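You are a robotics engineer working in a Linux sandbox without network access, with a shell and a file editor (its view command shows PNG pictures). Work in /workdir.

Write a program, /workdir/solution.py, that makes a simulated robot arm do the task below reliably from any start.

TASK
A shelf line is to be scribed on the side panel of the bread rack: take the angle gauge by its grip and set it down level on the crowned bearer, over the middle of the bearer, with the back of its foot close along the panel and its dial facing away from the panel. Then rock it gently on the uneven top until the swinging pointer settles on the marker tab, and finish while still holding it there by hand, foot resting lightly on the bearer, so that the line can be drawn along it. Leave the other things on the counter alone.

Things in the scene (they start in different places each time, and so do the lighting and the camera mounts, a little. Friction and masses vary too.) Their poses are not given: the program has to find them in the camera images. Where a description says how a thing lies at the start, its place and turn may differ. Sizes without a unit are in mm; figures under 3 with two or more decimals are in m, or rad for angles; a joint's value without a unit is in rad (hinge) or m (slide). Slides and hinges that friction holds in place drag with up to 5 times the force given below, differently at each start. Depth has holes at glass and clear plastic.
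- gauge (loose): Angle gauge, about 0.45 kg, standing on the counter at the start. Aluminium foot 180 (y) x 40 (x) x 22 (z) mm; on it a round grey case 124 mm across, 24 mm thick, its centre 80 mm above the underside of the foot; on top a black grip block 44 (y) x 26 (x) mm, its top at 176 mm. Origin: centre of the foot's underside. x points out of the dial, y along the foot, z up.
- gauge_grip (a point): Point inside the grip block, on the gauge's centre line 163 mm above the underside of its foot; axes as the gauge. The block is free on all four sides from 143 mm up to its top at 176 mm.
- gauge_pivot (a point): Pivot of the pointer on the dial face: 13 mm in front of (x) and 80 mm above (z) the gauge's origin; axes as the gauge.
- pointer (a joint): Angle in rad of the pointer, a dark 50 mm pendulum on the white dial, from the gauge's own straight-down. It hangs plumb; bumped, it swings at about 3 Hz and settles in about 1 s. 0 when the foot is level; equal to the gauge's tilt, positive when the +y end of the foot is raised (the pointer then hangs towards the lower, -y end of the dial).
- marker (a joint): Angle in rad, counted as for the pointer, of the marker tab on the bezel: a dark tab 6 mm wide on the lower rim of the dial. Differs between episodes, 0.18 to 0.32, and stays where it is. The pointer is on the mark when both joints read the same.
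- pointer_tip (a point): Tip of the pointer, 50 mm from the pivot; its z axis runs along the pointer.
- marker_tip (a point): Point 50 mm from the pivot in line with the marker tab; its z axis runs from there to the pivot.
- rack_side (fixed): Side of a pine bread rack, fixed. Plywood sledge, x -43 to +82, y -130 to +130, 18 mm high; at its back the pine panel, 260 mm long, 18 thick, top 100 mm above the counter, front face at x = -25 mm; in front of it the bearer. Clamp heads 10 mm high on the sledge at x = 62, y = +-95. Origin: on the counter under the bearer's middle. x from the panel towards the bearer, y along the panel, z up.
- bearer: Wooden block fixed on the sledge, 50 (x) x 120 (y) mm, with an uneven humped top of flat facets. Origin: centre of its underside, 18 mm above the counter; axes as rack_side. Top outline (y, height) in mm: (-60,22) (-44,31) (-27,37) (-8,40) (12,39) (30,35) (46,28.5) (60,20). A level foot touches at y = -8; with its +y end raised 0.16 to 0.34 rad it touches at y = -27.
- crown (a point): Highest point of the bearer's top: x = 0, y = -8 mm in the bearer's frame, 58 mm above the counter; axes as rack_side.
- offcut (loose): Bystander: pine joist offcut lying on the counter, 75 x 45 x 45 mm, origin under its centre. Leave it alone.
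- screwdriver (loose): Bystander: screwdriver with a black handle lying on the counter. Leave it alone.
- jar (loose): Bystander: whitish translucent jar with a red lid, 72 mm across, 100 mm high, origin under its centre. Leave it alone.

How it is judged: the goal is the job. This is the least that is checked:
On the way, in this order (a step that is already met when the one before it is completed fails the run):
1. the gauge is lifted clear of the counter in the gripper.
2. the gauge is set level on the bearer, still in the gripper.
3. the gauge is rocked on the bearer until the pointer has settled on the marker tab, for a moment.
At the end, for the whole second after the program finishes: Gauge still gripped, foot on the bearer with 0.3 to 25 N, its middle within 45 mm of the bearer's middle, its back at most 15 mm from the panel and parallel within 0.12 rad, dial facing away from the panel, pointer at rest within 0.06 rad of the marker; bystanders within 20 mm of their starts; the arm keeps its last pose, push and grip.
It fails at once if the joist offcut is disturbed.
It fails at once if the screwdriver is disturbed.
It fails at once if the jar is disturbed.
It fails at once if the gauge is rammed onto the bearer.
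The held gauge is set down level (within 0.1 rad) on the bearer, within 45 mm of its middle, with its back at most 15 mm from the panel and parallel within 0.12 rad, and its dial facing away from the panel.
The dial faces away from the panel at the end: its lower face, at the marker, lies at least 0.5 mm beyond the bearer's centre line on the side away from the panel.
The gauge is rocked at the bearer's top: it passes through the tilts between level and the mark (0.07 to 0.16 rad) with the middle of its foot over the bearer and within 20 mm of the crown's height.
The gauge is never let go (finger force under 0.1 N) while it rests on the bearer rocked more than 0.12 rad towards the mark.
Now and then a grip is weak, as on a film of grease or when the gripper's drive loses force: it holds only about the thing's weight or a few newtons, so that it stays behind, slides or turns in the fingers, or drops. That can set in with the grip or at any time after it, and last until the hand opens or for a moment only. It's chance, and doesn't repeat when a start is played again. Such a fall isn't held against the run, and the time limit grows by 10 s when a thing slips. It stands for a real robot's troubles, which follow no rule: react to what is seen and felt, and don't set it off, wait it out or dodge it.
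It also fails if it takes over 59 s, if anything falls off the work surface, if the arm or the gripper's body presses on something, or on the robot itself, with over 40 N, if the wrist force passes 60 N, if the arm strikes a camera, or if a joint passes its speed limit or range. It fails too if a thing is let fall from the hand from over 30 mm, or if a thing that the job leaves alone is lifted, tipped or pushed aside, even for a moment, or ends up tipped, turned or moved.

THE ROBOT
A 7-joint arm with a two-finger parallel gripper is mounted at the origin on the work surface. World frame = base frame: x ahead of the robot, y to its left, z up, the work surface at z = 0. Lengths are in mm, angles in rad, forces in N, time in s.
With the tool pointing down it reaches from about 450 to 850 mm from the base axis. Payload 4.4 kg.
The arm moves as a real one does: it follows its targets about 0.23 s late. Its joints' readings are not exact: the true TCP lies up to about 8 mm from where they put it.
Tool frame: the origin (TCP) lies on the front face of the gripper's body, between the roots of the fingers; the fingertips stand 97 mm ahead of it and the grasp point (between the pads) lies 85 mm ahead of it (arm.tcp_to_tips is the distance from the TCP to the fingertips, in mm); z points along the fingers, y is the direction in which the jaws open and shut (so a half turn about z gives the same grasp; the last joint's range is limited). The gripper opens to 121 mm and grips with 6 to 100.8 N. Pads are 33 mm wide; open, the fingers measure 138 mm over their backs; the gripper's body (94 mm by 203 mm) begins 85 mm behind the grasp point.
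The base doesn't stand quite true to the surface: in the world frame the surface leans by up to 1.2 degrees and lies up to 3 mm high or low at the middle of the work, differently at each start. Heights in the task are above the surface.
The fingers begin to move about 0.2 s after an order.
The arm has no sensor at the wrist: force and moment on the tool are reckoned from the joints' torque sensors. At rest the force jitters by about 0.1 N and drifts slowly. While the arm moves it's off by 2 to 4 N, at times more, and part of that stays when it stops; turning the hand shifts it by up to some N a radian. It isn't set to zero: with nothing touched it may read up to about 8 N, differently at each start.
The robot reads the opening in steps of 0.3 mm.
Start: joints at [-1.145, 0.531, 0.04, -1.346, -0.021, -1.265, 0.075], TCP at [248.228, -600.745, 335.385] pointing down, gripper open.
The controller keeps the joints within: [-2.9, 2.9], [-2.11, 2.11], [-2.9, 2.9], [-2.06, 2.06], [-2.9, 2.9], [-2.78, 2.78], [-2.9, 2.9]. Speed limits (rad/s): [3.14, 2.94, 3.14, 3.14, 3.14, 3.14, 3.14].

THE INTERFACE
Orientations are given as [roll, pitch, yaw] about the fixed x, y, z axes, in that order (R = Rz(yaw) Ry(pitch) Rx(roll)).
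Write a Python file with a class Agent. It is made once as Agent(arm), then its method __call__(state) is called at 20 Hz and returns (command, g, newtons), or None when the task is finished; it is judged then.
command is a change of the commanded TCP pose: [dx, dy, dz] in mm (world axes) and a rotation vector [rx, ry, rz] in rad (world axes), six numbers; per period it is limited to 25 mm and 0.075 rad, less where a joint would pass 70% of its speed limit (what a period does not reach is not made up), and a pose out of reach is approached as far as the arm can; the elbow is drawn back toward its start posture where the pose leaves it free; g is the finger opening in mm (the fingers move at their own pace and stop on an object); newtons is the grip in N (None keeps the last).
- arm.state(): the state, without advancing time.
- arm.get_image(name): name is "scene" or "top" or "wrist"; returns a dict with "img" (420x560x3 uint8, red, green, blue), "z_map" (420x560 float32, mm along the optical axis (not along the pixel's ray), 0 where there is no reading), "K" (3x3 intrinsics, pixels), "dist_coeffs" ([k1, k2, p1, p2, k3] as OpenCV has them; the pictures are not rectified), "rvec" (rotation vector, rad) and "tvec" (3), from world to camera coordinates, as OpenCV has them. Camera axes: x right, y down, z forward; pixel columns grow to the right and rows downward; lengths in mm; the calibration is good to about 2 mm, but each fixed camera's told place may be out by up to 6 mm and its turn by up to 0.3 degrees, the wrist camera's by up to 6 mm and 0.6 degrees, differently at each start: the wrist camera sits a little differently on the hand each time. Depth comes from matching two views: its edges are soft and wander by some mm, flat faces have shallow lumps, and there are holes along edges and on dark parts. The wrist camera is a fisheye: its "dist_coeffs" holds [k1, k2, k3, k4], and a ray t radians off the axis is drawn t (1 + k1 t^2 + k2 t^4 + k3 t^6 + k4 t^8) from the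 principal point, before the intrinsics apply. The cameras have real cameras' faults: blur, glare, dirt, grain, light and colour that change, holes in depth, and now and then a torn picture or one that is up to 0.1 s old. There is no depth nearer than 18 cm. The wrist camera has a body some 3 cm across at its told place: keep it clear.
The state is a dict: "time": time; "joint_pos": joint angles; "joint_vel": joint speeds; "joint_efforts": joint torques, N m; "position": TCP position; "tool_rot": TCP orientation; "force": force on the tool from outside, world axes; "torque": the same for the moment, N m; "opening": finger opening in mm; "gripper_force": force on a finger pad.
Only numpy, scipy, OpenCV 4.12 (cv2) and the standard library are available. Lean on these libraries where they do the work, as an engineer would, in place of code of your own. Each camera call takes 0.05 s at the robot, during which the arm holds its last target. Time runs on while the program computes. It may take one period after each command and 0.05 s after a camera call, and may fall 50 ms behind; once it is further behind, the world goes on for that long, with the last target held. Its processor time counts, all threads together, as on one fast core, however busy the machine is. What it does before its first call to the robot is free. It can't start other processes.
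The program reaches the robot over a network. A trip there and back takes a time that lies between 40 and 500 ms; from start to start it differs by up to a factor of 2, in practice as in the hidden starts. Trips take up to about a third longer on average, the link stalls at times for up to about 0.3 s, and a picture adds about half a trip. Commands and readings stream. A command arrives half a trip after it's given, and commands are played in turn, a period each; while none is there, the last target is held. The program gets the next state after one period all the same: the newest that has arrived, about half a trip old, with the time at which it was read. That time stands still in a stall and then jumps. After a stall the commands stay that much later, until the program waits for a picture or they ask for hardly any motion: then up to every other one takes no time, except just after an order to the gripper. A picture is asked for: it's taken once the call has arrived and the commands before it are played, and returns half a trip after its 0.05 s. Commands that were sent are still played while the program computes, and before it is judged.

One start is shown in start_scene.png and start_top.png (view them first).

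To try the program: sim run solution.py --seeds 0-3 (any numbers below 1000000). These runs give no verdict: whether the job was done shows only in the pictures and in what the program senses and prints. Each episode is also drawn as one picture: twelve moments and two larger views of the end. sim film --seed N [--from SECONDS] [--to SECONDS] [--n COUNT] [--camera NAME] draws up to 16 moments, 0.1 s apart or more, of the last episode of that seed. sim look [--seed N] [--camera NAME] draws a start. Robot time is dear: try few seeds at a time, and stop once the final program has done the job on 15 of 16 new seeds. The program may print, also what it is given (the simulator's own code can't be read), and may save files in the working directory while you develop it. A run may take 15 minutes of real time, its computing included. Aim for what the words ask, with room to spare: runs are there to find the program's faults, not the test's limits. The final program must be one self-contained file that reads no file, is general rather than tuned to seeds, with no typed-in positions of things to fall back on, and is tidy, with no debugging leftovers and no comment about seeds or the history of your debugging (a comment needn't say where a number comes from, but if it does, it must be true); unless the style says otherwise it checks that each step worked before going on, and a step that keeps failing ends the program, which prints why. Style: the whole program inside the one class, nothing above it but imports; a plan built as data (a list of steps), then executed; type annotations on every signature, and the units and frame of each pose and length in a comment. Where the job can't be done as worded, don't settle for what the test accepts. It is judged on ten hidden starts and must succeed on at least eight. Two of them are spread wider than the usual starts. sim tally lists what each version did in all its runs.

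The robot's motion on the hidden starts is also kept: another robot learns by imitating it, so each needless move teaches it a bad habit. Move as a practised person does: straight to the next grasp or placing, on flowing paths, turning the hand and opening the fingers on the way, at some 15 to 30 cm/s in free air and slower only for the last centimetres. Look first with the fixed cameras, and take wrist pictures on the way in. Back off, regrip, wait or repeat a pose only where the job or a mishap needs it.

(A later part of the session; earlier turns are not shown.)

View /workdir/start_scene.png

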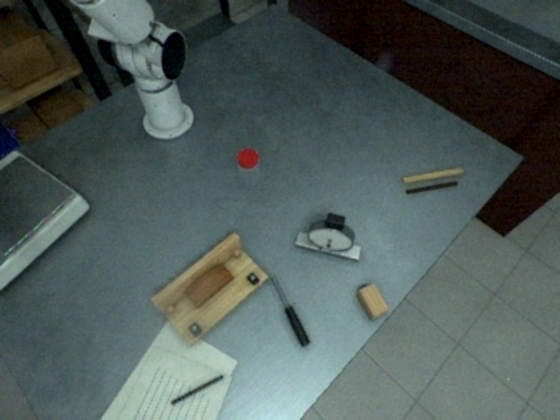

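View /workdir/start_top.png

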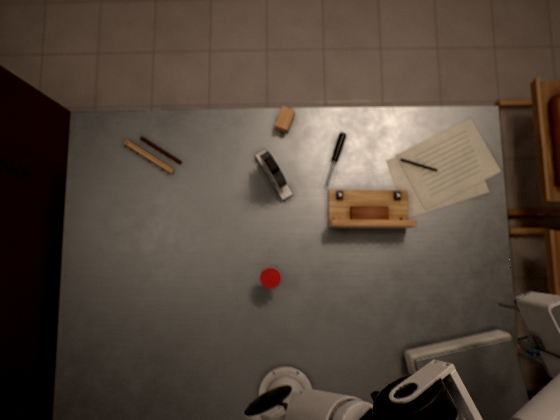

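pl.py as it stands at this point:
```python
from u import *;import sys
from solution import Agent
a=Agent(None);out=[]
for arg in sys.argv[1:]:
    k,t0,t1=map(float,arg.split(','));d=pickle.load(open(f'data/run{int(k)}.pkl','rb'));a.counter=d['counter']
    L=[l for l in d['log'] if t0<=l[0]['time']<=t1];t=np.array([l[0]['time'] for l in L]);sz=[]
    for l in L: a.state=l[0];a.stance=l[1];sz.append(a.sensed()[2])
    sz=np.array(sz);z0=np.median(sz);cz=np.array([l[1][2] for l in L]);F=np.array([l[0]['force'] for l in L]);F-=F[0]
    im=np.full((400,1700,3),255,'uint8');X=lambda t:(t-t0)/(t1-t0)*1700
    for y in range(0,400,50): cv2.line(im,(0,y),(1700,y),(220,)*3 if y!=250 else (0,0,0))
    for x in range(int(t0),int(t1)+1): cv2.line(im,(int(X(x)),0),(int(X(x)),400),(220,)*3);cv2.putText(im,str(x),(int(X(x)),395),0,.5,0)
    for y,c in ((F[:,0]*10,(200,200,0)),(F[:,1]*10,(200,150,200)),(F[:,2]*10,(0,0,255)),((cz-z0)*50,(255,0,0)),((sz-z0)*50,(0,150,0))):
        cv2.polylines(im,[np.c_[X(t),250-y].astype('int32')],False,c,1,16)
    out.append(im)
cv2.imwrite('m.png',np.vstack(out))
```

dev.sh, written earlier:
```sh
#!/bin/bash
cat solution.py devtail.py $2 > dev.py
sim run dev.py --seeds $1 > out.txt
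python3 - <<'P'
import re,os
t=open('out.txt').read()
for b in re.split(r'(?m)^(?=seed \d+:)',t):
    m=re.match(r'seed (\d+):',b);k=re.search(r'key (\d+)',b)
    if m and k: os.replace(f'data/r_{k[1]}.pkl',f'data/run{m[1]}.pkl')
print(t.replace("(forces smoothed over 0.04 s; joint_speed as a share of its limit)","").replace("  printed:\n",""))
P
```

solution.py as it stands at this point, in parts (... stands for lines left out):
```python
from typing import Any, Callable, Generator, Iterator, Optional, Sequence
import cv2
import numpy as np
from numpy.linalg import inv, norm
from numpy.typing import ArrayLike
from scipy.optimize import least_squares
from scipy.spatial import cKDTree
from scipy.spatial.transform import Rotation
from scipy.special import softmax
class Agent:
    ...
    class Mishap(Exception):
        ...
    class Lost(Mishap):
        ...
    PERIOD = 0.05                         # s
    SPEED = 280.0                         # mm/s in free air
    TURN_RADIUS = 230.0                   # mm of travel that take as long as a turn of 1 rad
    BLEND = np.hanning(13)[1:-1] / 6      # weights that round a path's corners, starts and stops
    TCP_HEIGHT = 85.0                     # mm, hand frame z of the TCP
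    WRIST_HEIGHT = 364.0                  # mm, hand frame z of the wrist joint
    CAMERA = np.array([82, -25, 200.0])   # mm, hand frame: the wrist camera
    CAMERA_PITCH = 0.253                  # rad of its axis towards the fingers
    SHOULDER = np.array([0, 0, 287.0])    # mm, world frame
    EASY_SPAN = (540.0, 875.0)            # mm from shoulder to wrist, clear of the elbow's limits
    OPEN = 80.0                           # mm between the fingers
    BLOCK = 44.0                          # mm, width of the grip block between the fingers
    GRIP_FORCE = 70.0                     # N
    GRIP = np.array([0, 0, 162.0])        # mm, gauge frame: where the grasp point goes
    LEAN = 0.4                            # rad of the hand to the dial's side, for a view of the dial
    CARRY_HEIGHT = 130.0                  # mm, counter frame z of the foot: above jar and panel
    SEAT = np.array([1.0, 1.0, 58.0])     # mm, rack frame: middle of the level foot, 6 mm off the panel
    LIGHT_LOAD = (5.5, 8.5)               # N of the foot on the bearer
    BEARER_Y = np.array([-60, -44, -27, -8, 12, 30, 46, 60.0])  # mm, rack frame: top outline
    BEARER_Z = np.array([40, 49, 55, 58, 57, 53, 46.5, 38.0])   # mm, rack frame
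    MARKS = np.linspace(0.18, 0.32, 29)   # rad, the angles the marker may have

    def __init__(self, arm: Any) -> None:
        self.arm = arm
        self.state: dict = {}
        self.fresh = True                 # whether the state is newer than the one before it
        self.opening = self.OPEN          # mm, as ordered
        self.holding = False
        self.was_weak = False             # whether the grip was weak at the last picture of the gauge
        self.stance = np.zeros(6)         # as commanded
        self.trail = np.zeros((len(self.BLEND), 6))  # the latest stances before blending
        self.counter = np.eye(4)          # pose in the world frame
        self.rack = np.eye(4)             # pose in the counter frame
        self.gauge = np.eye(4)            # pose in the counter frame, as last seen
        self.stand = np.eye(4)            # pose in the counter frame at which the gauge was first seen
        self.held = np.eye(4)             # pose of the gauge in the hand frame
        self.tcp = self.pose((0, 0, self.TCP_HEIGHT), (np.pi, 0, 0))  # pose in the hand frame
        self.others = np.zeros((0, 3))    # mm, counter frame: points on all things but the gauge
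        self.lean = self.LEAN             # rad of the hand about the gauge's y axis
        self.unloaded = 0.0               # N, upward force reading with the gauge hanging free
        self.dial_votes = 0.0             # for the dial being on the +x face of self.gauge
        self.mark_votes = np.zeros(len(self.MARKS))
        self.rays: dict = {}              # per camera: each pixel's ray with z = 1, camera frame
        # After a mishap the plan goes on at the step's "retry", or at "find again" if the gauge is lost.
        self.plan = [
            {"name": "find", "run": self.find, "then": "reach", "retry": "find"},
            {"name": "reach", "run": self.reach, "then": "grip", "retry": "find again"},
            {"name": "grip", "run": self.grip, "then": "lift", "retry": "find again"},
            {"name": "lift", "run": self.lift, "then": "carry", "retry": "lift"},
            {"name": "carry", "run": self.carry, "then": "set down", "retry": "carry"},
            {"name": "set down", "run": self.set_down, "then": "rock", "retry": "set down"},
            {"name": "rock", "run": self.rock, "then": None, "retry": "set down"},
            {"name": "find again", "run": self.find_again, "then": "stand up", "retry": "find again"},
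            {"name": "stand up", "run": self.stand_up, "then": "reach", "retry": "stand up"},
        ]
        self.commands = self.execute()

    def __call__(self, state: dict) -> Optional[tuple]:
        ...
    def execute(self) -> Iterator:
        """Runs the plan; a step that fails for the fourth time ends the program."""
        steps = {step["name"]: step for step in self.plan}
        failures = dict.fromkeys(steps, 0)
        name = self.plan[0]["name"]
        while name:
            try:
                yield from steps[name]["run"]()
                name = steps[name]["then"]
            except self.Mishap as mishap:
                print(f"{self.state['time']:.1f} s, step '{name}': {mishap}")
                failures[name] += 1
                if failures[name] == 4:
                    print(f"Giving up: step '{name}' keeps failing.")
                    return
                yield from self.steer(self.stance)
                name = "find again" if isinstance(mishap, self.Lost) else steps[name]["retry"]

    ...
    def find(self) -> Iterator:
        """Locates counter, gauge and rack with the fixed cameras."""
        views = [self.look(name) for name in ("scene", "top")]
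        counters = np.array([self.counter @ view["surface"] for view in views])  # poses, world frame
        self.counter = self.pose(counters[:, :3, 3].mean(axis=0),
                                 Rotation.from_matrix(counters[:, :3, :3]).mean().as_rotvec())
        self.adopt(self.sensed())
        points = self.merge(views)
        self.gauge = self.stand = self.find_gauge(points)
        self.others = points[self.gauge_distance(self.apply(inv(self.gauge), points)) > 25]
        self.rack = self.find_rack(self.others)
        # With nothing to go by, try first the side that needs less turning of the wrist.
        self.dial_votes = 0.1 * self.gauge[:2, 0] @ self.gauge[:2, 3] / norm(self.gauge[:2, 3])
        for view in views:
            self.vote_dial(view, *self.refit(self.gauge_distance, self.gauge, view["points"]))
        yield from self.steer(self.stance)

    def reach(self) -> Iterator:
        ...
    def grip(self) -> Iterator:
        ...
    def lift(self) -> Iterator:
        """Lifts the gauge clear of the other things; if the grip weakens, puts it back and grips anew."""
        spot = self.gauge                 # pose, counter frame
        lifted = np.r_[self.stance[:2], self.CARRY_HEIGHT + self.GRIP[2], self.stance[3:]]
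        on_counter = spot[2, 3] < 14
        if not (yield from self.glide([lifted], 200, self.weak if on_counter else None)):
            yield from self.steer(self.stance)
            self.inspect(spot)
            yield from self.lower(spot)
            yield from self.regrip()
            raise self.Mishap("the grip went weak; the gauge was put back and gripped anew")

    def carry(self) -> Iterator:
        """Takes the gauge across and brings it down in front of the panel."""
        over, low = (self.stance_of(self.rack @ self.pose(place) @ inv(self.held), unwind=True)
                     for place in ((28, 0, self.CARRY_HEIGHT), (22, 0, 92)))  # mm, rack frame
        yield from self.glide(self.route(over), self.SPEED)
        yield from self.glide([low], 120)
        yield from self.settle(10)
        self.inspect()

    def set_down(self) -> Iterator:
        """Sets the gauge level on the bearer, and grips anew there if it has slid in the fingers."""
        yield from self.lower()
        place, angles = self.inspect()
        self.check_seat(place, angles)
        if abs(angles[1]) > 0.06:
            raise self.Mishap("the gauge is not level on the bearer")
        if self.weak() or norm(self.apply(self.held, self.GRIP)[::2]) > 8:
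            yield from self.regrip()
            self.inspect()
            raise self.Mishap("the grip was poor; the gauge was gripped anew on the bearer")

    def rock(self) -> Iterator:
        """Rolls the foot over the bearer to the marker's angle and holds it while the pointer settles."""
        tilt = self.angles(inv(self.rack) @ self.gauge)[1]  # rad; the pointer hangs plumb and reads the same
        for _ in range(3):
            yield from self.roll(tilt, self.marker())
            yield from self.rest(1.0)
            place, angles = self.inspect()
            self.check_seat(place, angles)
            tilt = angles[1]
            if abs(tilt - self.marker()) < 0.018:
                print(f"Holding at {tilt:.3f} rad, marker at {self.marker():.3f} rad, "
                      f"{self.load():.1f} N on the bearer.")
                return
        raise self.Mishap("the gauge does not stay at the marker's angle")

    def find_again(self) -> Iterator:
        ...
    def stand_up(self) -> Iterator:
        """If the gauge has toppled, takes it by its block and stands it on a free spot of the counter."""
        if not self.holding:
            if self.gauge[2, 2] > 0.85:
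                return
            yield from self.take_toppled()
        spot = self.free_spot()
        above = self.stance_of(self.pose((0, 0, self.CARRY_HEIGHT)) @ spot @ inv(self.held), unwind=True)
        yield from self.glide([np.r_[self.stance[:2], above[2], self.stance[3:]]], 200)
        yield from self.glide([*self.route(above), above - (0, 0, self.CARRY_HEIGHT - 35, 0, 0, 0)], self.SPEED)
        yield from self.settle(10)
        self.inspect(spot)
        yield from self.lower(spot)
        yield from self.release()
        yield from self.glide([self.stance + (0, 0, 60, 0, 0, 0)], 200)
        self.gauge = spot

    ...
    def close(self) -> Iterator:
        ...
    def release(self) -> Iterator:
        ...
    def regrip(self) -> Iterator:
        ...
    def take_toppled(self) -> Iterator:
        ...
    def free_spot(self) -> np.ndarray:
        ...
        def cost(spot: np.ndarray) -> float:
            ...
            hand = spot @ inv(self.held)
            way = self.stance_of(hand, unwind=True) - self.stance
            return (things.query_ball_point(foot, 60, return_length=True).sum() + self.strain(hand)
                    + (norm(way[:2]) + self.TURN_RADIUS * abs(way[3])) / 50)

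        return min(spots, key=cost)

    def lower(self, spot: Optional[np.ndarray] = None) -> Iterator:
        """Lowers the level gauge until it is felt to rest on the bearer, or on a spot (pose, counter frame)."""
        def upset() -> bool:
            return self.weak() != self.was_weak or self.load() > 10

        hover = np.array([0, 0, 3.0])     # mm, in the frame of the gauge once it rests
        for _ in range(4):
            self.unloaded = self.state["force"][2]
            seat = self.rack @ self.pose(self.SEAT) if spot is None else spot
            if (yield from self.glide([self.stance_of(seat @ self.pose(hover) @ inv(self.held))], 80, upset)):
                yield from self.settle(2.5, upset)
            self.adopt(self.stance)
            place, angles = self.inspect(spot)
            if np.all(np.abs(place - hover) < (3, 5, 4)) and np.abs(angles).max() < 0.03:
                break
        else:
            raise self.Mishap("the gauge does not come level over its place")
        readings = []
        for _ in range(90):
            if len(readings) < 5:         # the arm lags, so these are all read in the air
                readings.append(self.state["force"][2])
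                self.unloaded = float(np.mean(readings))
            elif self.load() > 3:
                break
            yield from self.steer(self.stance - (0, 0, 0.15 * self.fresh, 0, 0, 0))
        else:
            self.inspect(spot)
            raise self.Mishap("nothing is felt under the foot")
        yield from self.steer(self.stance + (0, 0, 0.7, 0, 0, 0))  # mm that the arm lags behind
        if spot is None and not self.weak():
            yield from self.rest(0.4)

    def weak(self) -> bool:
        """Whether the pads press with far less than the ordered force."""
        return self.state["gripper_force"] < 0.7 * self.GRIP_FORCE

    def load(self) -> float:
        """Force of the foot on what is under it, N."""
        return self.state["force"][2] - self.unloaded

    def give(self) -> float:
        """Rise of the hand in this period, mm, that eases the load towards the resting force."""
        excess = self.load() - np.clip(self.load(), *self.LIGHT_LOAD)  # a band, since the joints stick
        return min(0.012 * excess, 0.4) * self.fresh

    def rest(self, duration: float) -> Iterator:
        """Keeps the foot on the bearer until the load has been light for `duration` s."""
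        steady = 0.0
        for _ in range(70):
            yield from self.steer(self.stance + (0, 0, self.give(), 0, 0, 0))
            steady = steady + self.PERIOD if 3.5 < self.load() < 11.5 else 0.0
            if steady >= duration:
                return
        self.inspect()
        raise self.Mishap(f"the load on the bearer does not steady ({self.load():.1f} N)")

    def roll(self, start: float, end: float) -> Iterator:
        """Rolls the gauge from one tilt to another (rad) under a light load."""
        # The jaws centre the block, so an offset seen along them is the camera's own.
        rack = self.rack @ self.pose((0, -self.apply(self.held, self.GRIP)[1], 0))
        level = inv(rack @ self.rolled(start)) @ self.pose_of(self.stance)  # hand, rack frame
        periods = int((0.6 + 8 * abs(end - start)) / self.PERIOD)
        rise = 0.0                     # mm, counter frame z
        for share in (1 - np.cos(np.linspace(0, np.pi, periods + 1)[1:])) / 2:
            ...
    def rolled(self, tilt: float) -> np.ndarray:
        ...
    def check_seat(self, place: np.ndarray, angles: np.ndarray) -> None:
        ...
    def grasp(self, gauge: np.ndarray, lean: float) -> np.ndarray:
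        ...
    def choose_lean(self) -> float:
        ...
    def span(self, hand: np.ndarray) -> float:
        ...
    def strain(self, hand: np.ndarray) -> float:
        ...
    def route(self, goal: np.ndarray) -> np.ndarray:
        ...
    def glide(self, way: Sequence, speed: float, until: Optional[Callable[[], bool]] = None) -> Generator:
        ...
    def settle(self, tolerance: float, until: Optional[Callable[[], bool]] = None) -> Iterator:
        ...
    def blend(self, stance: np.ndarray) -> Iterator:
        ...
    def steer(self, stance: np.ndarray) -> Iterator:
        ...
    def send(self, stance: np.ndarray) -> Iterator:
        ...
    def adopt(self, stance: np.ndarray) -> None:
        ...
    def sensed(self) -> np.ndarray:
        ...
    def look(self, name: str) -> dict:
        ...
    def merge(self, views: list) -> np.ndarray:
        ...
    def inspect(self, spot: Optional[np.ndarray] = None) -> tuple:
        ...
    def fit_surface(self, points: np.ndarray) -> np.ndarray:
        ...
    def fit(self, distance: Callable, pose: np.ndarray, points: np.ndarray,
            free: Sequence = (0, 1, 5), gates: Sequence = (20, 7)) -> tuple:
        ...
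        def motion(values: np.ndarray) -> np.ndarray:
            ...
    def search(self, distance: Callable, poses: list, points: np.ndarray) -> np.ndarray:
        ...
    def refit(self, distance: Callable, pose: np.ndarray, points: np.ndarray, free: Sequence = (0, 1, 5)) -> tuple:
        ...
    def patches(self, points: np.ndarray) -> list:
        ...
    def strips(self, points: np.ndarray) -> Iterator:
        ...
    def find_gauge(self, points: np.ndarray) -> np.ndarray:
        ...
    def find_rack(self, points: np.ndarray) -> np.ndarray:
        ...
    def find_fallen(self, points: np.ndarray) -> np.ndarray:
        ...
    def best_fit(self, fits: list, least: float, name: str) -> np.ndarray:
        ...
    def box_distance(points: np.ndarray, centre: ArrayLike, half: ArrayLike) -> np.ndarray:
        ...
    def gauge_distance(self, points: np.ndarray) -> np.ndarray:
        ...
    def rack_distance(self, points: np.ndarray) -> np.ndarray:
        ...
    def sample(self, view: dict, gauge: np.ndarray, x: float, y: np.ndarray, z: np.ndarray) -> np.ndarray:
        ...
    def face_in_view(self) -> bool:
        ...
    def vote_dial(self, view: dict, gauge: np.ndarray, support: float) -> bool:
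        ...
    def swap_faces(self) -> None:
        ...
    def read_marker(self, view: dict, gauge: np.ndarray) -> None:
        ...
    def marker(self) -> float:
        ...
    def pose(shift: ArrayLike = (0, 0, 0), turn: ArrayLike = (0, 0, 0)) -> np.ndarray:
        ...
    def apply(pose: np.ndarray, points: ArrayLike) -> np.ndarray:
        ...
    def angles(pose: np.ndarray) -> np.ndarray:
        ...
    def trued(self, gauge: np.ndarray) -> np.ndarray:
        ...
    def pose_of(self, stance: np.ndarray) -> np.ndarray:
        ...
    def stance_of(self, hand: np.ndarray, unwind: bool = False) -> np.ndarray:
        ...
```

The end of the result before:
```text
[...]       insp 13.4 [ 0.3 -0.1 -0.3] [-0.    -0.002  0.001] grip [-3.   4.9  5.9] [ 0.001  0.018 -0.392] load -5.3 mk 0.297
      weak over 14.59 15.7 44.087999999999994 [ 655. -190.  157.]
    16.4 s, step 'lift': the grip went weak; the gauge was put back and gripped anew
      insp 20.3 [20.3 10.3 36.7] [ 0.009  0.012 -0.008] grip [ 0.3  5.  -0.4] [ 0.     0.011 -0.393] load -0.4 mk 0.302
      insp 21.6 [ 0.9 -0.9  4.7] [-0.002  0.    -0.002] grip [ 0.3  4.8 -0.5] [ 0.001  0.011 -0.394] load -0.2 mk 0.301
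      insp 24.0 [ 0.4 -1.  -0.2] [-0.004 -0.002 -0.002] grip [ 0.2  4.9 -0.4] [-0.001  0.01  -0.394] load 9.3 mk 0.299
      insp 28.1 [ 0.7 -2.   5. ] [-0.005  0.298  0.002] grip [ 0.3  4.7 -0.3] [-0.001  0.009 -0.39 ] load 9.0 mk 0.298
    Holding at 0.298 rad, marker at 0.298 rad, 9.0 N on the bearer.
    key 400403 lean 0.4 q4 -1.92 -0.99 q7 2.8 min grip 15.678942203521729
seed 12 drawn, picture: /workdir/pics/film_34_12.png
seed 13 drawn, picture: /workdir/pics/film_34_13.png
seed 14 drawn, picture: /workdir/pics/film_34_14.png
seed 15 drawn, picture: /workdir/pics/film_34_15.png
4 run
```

```bash
cd /workdir; python3 pl.py 13,11,23 14,10.4,19 8,10.5,18.5 10,9.9,16
```

View /workdir/m.png

View /workdir/pics/film_34_12.png

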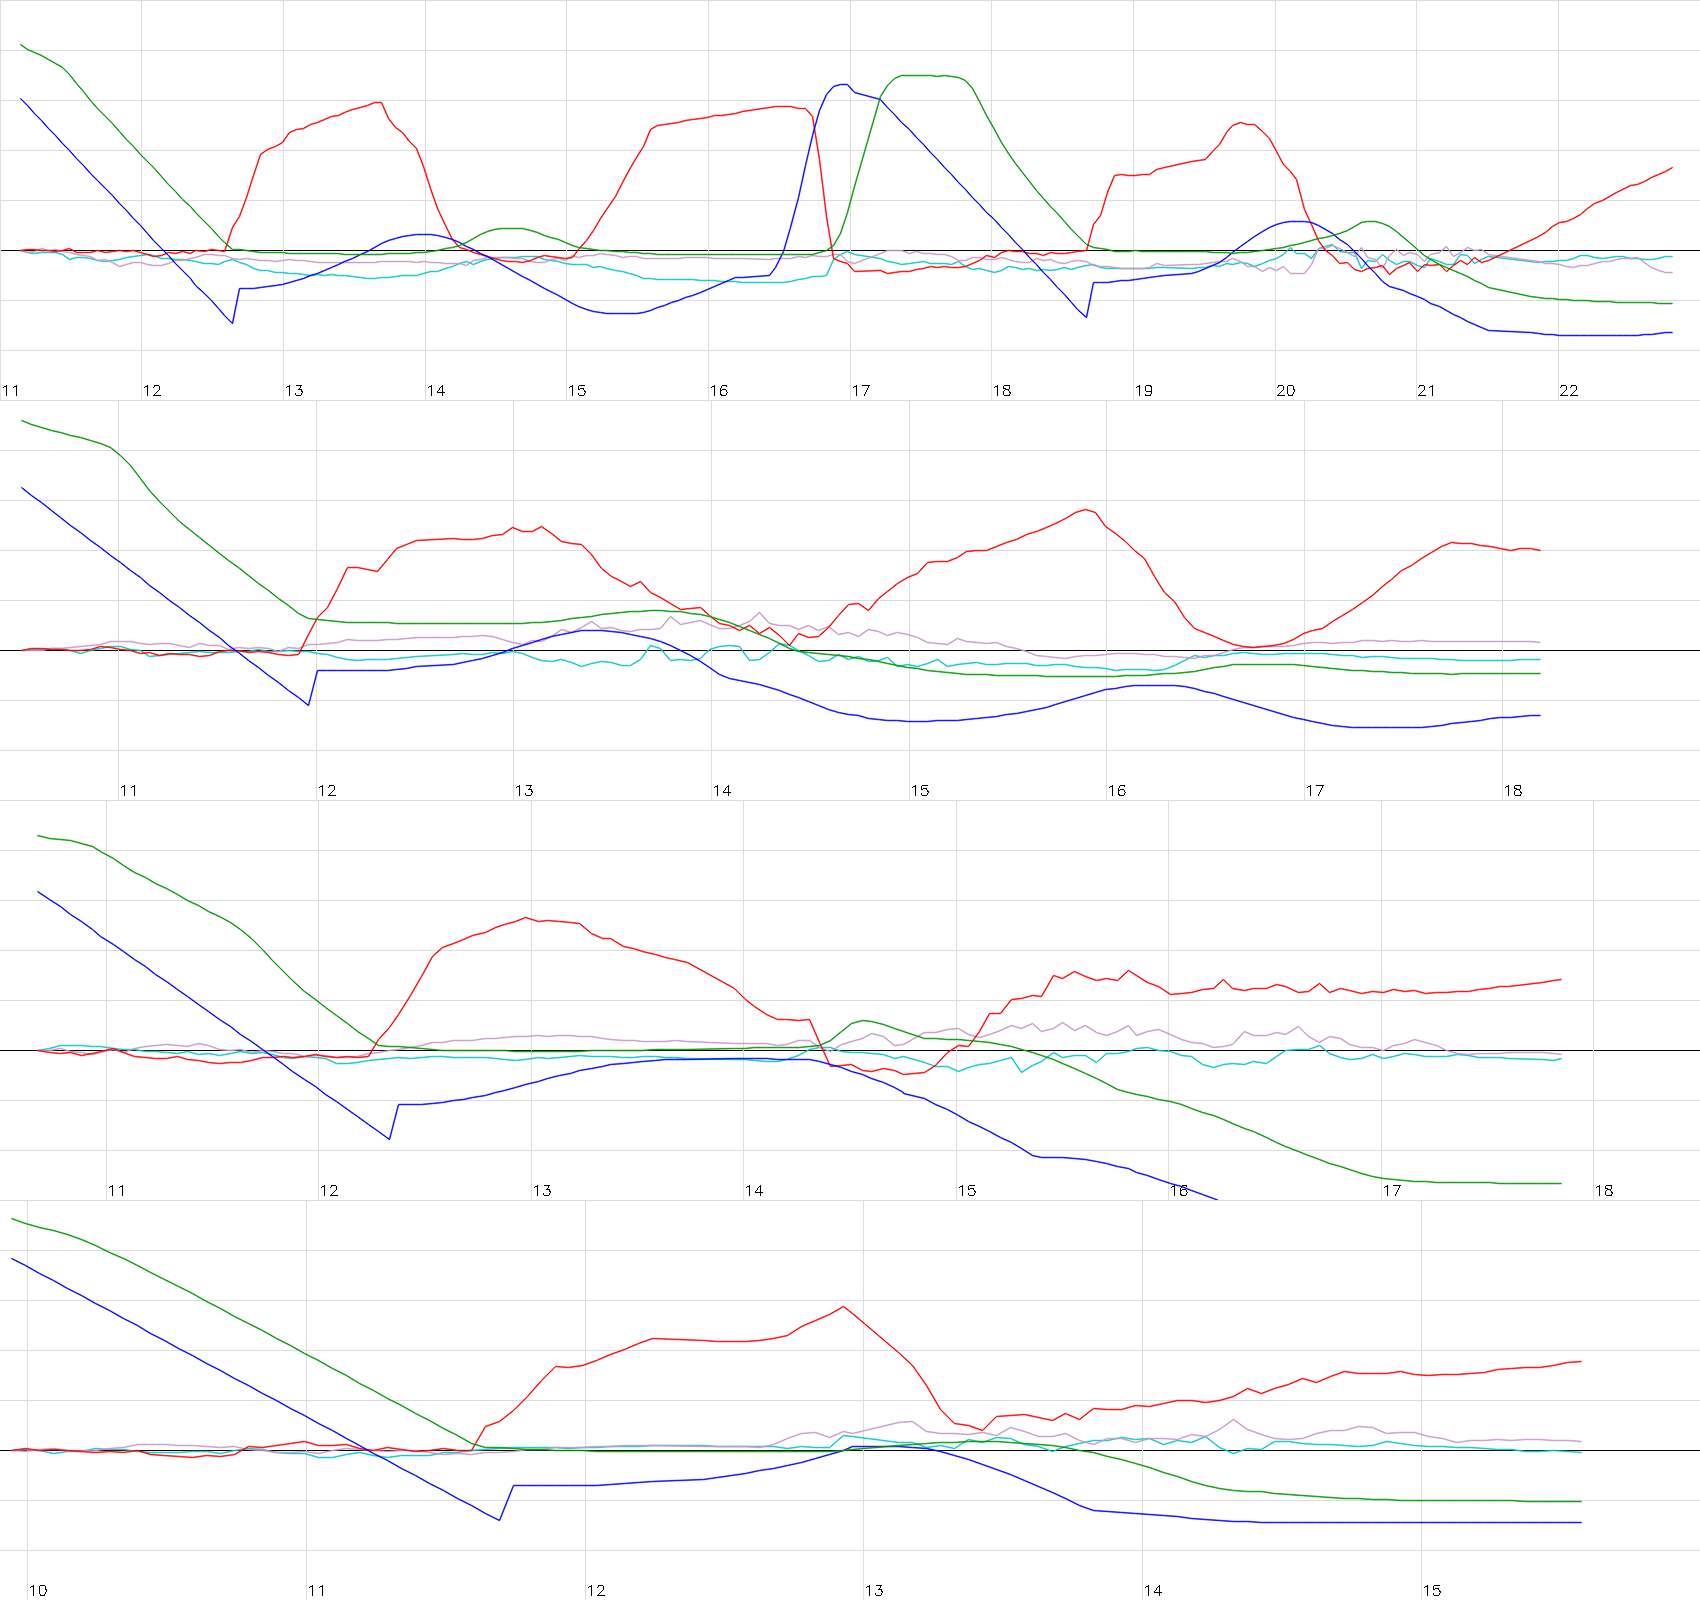

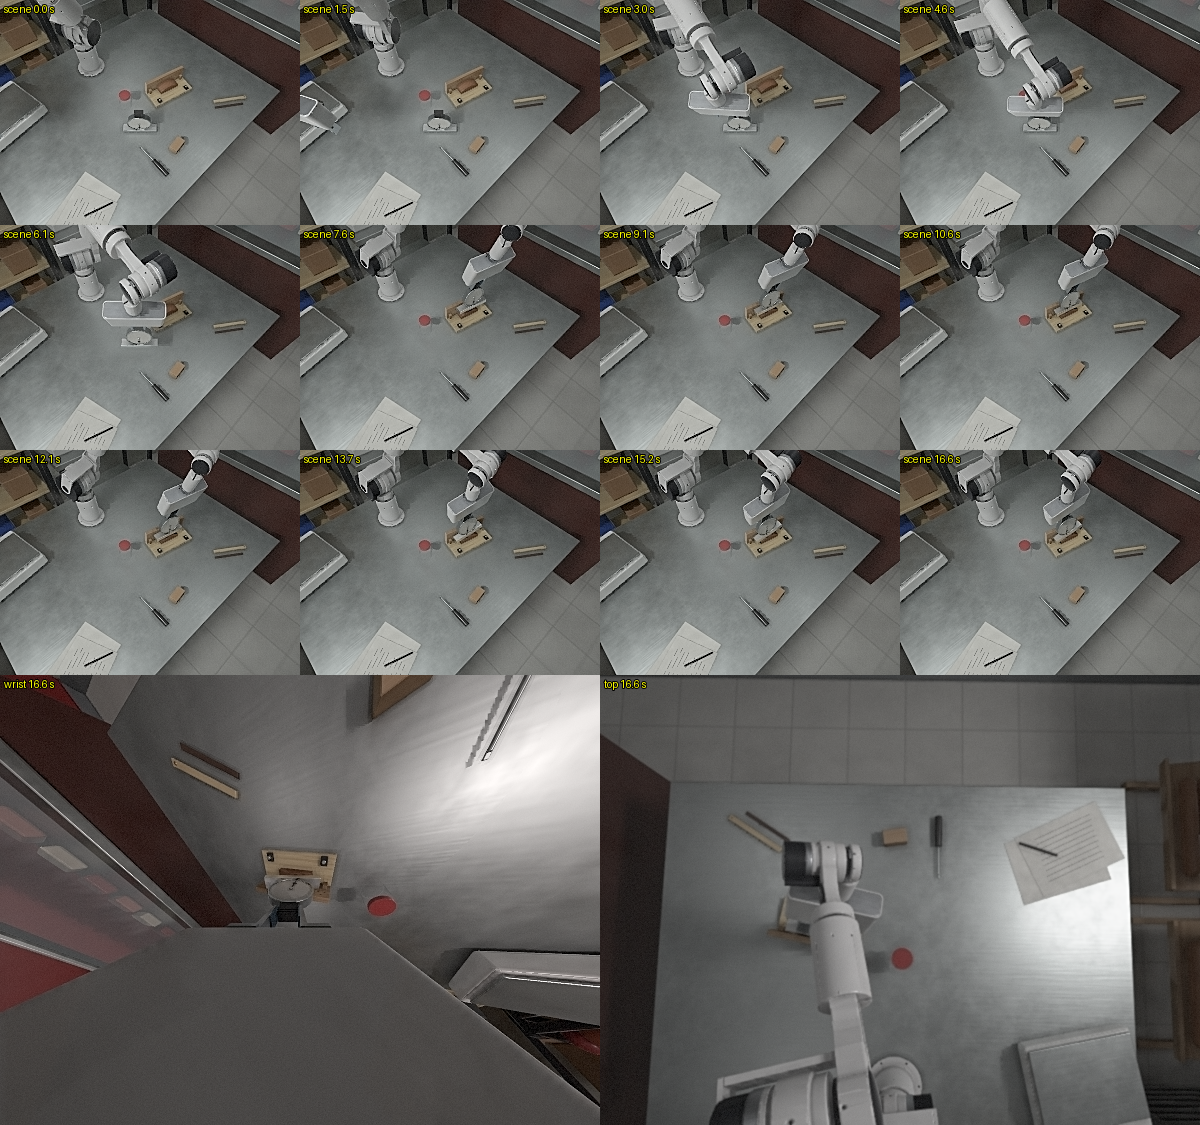

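```bash
cd /workdir; cat > ed.py <<'E'
t=open('solution.py').read()
def between(a,b,new):
    global t
    i=t.index(a);j=t.index(b,i);t=t[:i]+new+t[j:]
def rep(a,b):
    global t
    assert t.count(a)==1,a
    t=t.replace(a,b)
def save(): open('solution.py','w').write(t)
E
python3 - <<'E'
from ed import *
rep("LIGHT_LOAD = (5.5, 8.5)               #","LIGHT_LOAD = 7.0                      #")
rep("        self.dial_votes = 0.0 ","        self.last_load = 0.0              # N on the bearer a period ago\n        self.dial_votes = 0.0 ")
between("    def give(","    def roll(",'''    def give(self) -> float:
        """Rise of the hand in this period, mm, that eases the load towards a light one (a PI law)."""
        load, last, self.last_load = self.load(), self.last_load, self.load()
        seek = 0.025 if load < 1.5 else 0.0  # mm, to regain a lost touch sooner
        return (0.06 * (load - last) + 0.003 * (load - self.LIGHT_LOAD) - seek) * self.fresh

    def rest(self, duration: float) -> Iterator:
        """Keeps the foot on the bearer until the load has been light, and not fading, for `duration` s."""
        periods = round(duration / self.PERIOD)
        loads = []                        # N
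        for _ in range(100):
            yield from self.steer(self.stance + (0, 0, self.give(), 0, 0, 0))
            loads = loads + [self.load()] if 3.5 < self.load() < 12 else []
            if len(loads) >= periods and loads[-1] > loads[-periods // 2] - 0.7:
                return
        self.inspect()
        raise self.Mishap(f"the load on the bearer does not steady ({self.load():.1f} N)")

''')
between("    def lower(","    def weak(",'''    def lower(self, spot: Optional[np.ndarray] = None) -> Iterator:
        """Lowers the level gauge until it rests on the bearer, or on a spot (pose, counter frame)."""
        def upset() -> bool:
            return self.weak() != was_weak or self.load() > 10

        hover = np.array([0, 0, 3.0])     # mm, in the frame of the gauge once it rests
        for _ in range(5):
            place, angles = self.inspect(spot)
            was_weak, self.unloaded = self.weak(), self.state["force"][2]
            if was_weak and place[2] < 1.5:
                return                    # it has slid down onto its place
            if np.all(np.abs(place - (0, 0, 4.5)) < (3, 5, 3)) and np.abs(angles).max() < 0.03:
                break
            seat = self.rack @ self.pose(self.SEAT) if spot is None else spot
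            if (yield from self.glide([self.stance_of(seat @ self.pose(hover) @ inv(self.held))], 80, upset)):
                yield from self.settle(2.5, upset)
            self.adopt(self.stance)
        else:
            raise self.Mishap("the gauge does not come level over its place")
        readings = []                     # N
        for period in range(90):
            if period < 5:                # the arm lags, so these are all read in the air
                readings.append(self.state["force"][2])
                self.unloaded = float(np.mean(readings))
            elif self.load() > 3 or (self.weak() and period * self.CREEP > place[2] + 2):
                break
            yield from self.steer(self.stance - (0, 0, self.CREEP * self.fresh, 0, 0, 0))
        else:
            raise self.Mishap("nothing is felt under the foot")
        self.last_load = self.load()
        yield from self.steer(self.stance + (0, 0, 0.85, 0, 0, 0))  # mm that the command is ahead of the arm

''')
rep("    LIGHT_LOAD =","    CREEP = 0.15                          # mm a period while feeling for the touch\n    LIGHT_LOAD =")
rep("""        yield from self.settle(10)
        self.inspect()
""","""        yield from self.settle(10)
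""")
rep("""            self.inspect(spot)
            yield from self.lower(spot)""","""            yield from self.lower(spot)""")
rep("""        self.inspect(spot)
        yield from self.lower(spot)""","""        yield from self.lower(spot)""")
rep("""            yield from self.steer(self.stance)
            yield from self.lower(spot)""","""            self.adopt(self.stance)
            yield from self.settle(2.5)
            yield from self.lower(spot)""")
rep("""        self.inspect()
        raise self.Mishap(f"the load""","""        raise self.Mishap(f"the load""")
between("        yield from self.lower()\n","    def rock(",'''        yield from self.lower()
        if self.weak() or norm(self.apply(self.held, self.GRIP)[::2]) > 8:
            yield from self.regrip()
            raise self.Mishap("the grip was poor; the gauge was gripped anew on the bearer")
        yield from self.rest(0.4)
        place, angles = self.inspect()
        self.check_seat(place, angles)
        if abs(angles[1]) > 0.05:
            raise self.Mishap("the gauge is not level on the bearer")

''')
rep("""N on the bearer.")
                return""","""N on the bearer.")
                yield from self.steer(self.stance - (0, 0, 0.1, 0, 0, 0))  # mm, so that the load does not fade
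                return""")
save()
E
cat > hold.py <<'E'

Dev=Agent
class Agent(Dev):
    def execute(s):
        yield from super().execute()
        L=[]
        for i in range(40):
            yield np.zeros(6);L.append(s.load())
        print('  after',np.round(L[::4],1))
E
./dev.sh 13-14 hold.py | grep -v vote; ./dev.sh 16-19 hold.py| grep -v vote;  python3 pl.py 13,10,21 14,10,21 16,9,22 17,9,22
```

View /workdir/m.png

```text
seed 13: ran (20.44 s, 0.15 s of it while the program computed)
  peaks : {'wrist_N': 6.9, 'joint_speed': 0.47}
      insp 9.7 [20.8  6.7 33.1] [ 0.003  0.009 -0.013] grip [ 0.3 -4.3 -0.2] [ 0.005  0.001 -0.108] load -1.1 mk 0.207
      insp 11.1 [1.3 0.4 4.2] [ 0.002 -0.002 -0.004] grip [ 0.2 -4.1 -0.3] [ 0.006 -0.001 -0.11 ] load -0.7 mk 0.211
      insp 13.2 [ 1.  -0.2 -0.3] [ 0.001 -0.001 -0.005] grip [-0.1 -3.9 -0.2] [ 0.006 -0.    -0.111] load 10.8 mk 0.216
      insp 16.9 [ 1.2 -2.5  2.4] [ 0.001  0.212 -0.005] grip [-0.1 -4.1 -0.3] [ 0.004 -0.002 -0.111] load 5.9 mk 0.215
    Holding at 0.212 rad, marker at 0.215 rad, 5.9 N on the bearer.
      after [6.  7.6 8.5 8.5 8.5 8.5 8.5 8.5 8.5 8.5]
    key 389625 lean 0.1 q4 -2.02 -1.35 q7 2.6 min grip 69.92718815803528
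seed 14: ran (20.89 s, 0.13 s of it while the program computed)
  peaks : {'wrist_N': 7.19, 'joint_speed': 0.54}
      insp 9.0 [30.5  7.6 43.7] [-0.002  0.006 -0.016] grip [-0.1 -1.8 -0.6] [-0.002  0.008 -0.157] load -5.3 mk 0.245
      insp 10.4 [1.4 1.1 4.5] [ 0.002  0.002 -0.001] grip [ 0.1 -1.8 -0.5] [ 0.001  0.01  -0.156] load -0.9 mk 0.243
      insp 12.6 [ 0.4  0.3 -0.2] [0.004 0.001 0.001] grip [ 0.2 -1.8 -0.6] [ 0.003  0.008 -0.153] load 7.3 mk 0.24
      insp 17.4 [ 0.6 -2.   3.2] [0.004 0.235 0.   ] grip [ 0.3 -1.8 -0.5] [ 0.002  0.005 -0.154] load 6.5 mk 0.242
    Holding at 0.235 rad, marker at 0.242 rad, 6.5 N on the bearer.
      after [ 6.8  7.8  8.1  8.5  8.9  9.4  9.8 10.  10.  10. ]
    key 388551 lean 0.15 q4 -1.96 -1.35 q7 2.68 min grip 69.94009494781494
seed 13 drawn, picture: /workdir/pics/film_36_13.png
seed 14 drawn, picture: /workdir/pics/film_36_14.png
2 run

seed 16: ran (19.11 s, 0.17 s of it while the program computed)
  peaks : {'wrist_N': 7.42, 'joint_speed': 0.17}
      insp 7.6 [25.6  4.7 34.5] [ 0.004  0.002 -0.001] grip [0.7 0.2 0.1] [ 0.001 -0.003 -0.391] load -1.9 mk 0.305
      insp 8.8 [1.7 0.4 4.3] [-0.002 -0.001 -0.002] grip [0.7 0.2 0.1] [ 0.002 -0.003 -0.391] load -0.7 mk 0.306
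      insp 11.1 [ 0.5  1.5 -0.4] [-0.003  0.    -0.   ] grip [0.8 0.2 0.3] [ 0.001 -0.001 -0.389] load 9.3 mk 0.305
      insp 15.6 [ 1.1 -0.   5.5] [-0.006  0.301  0.004] grip [0.8 0.2 0.3] [-0.002 -0.002 -0.388] load 6.2 mk 0.306
    Holding at 0.301 rad, marker at 0.306 rad, 6.2 N on the bearer.
      after [6.8 7.9 8.3 7.9 7.8 7.9 7.9 7.9 7.9 7.9]
    key 406581 lean 0.4 q4 -1.51 -0.84 q7 0.46 min grip 69.98863220214844
seed 17: ran (22.48 s, 0.17 s of it while the program computed)
  peaks : {'wrist_N': 7.84, 'joint_speed': 0.25}
      WEAK 5.74 24.5 43.754 [498. 101. 170.]
      insp 6.1 [ 1.3 -2.  -0.4] [-0.004 -0.012 -0.005] grip [ 1.6 -0.  -4.4] [-0.006 -0.01  -0.304] load -2.5 mk 0.204
      weak over 6.09 15.5 44.087999999999994 [498. 101. 170.]
    8.1 s, step 'lift': the grip went weak; the gauge was put back and gripped anew
      insp 11.2 [24.1  3.6 34.3] [ 0.002 -0.007 -0.007] grip [ 0.5  0.  -0.4] [-0.006 -0.009 -0.299] load -2.0 mk 0.201
      insp 12.4 [0.9 0.3 4.6] [ 0.001 -0.002  0.001] grip [ 0.6  0.3 -0.2] [-0.005 -0.011 -0.297] load -0.1 mk 0.199
      insp 14.9 [ 0.5  1.  -0.7] [ 0.003  0.    -0.   ] grip [ 0.5  0.1 -0.2] [-0.003 -0.009 -0.298] load 9.4 mk 0.199
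      insp 18.9 [ 0.2 -0.1  1.9] [ 0.005  0.197 -0.001] grip [ 0.5  0.2 -0.2] [-0.002 -0.01  -0.298] load 6.0 mk 0.198
    Holding at 0.197 rad, marker at 0.198 rad, 6.0 N on the bearer.
      after [ 6.3  6.4  8.7  9.6  9.7 10.  10.1 10.2 11.  11.1]
    key 384690 lean 0.3 q4 -1.8 -0.84 q7 0.96 min grip 15.505070686340332
seed 18: ran (19.16 s, 0.2 s of it while the program computed)
  peaks : {'wrist_N': 7.0, 'joint_speed': 0.21}
      insp 8.2 [26.4  8.2 31.5] [0.005 0.007 0.001] grip [ 0.3 -1.6 -0.2] [-0.001  0.002 -0.39 ] load -2.7 mk 0.198
      insp 9.6 [ 1.  -0.3  3.9] [ 0.002 -0.001 -0.001] grip [ 0.4 -1.4 -0.3] [ 0.001  0.001 -0.39 ] load -0.3 mk 0.198
      insp 12.0 [ 0.6 -1.1 -0.6] [ 0.    -0.001  0.   ] grip [ 0.3 -1.7 -0.1] [-0.001  0.001 -0.388] load 10.1 mk 0.197
      insp 15.6 [ 1.  -1.1  1.9] [-0.001  0.195 -0.003] grip [ 0.1 -1.9 -0.2] [-0.003  0.001 -0.391] load 5.9 mk 0.197
    Holding at 0.195 rad, marker at 0.197 rad, 5.9 N on the bearer.
      after [6.6 7.5 8.5 8.  8.1 8.  8.1 8.1 8.  8.1]
    key 355031 lean 0.4 q4 -1.68 -0.78 q7 0.6 min grip 69.97611165046692
seed 19: ran (18.62 s, 0.17 s of it while the program computed)
  peaks : {'wrist_N': 6.2, 'joint_speed': 0.13}
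      insp 7.5 [17.1  5.7 38.6] [-0.007  0.     0.   ] grip [-0.2  2.4 -0.2] [-0.009 -0.    -0.4  ] load 0.9 mk 0.181
      insp 8.8 [1.2 0.1 4.2] [ 0.    -0.    -0.002] grip [-0.2  2.4 -0.2] [-0.008 -0.001 -0.4  ] load -0.7 mk 0.181
      insp 10.8 [ 0.4  0.4 -0.1] [-0.001 -0.001 -0.001] grip [-0.3  2.6 -0.2] [-0.008 -0.001 -0.398] load 7.8 mk 0.181
      insp 15.1 [ 1.3 -0.7  2. ] [ 0.001  0.177 -0.003] grip [-0.2  2.7 -0. ] [-0.009 -0.003 -0.4  ] load 7.1 mk 0.18
    Holding at 0.177 rad, marker at 0.180 rad, 7.1 N on the bearer.
      after [7.3 8.  8.8 9.2 8.9 8.9 8.9 9.  9.  9. ]
    key 379944 lean 0.4 q4 -1.59 -1.09 q7 0.68 min grip 69.99130725860596
seed 16 drawn, picture: /workdir/pics/film_40_16.png
seed 17 drawn, picture: /workdir/pics/film_40_17.png
seed 18 drawn, picture: /workdir/pics/film_40_18.png
seed 19 drawn, picture: /workdir/pics/film_40_19.png
4 run
```

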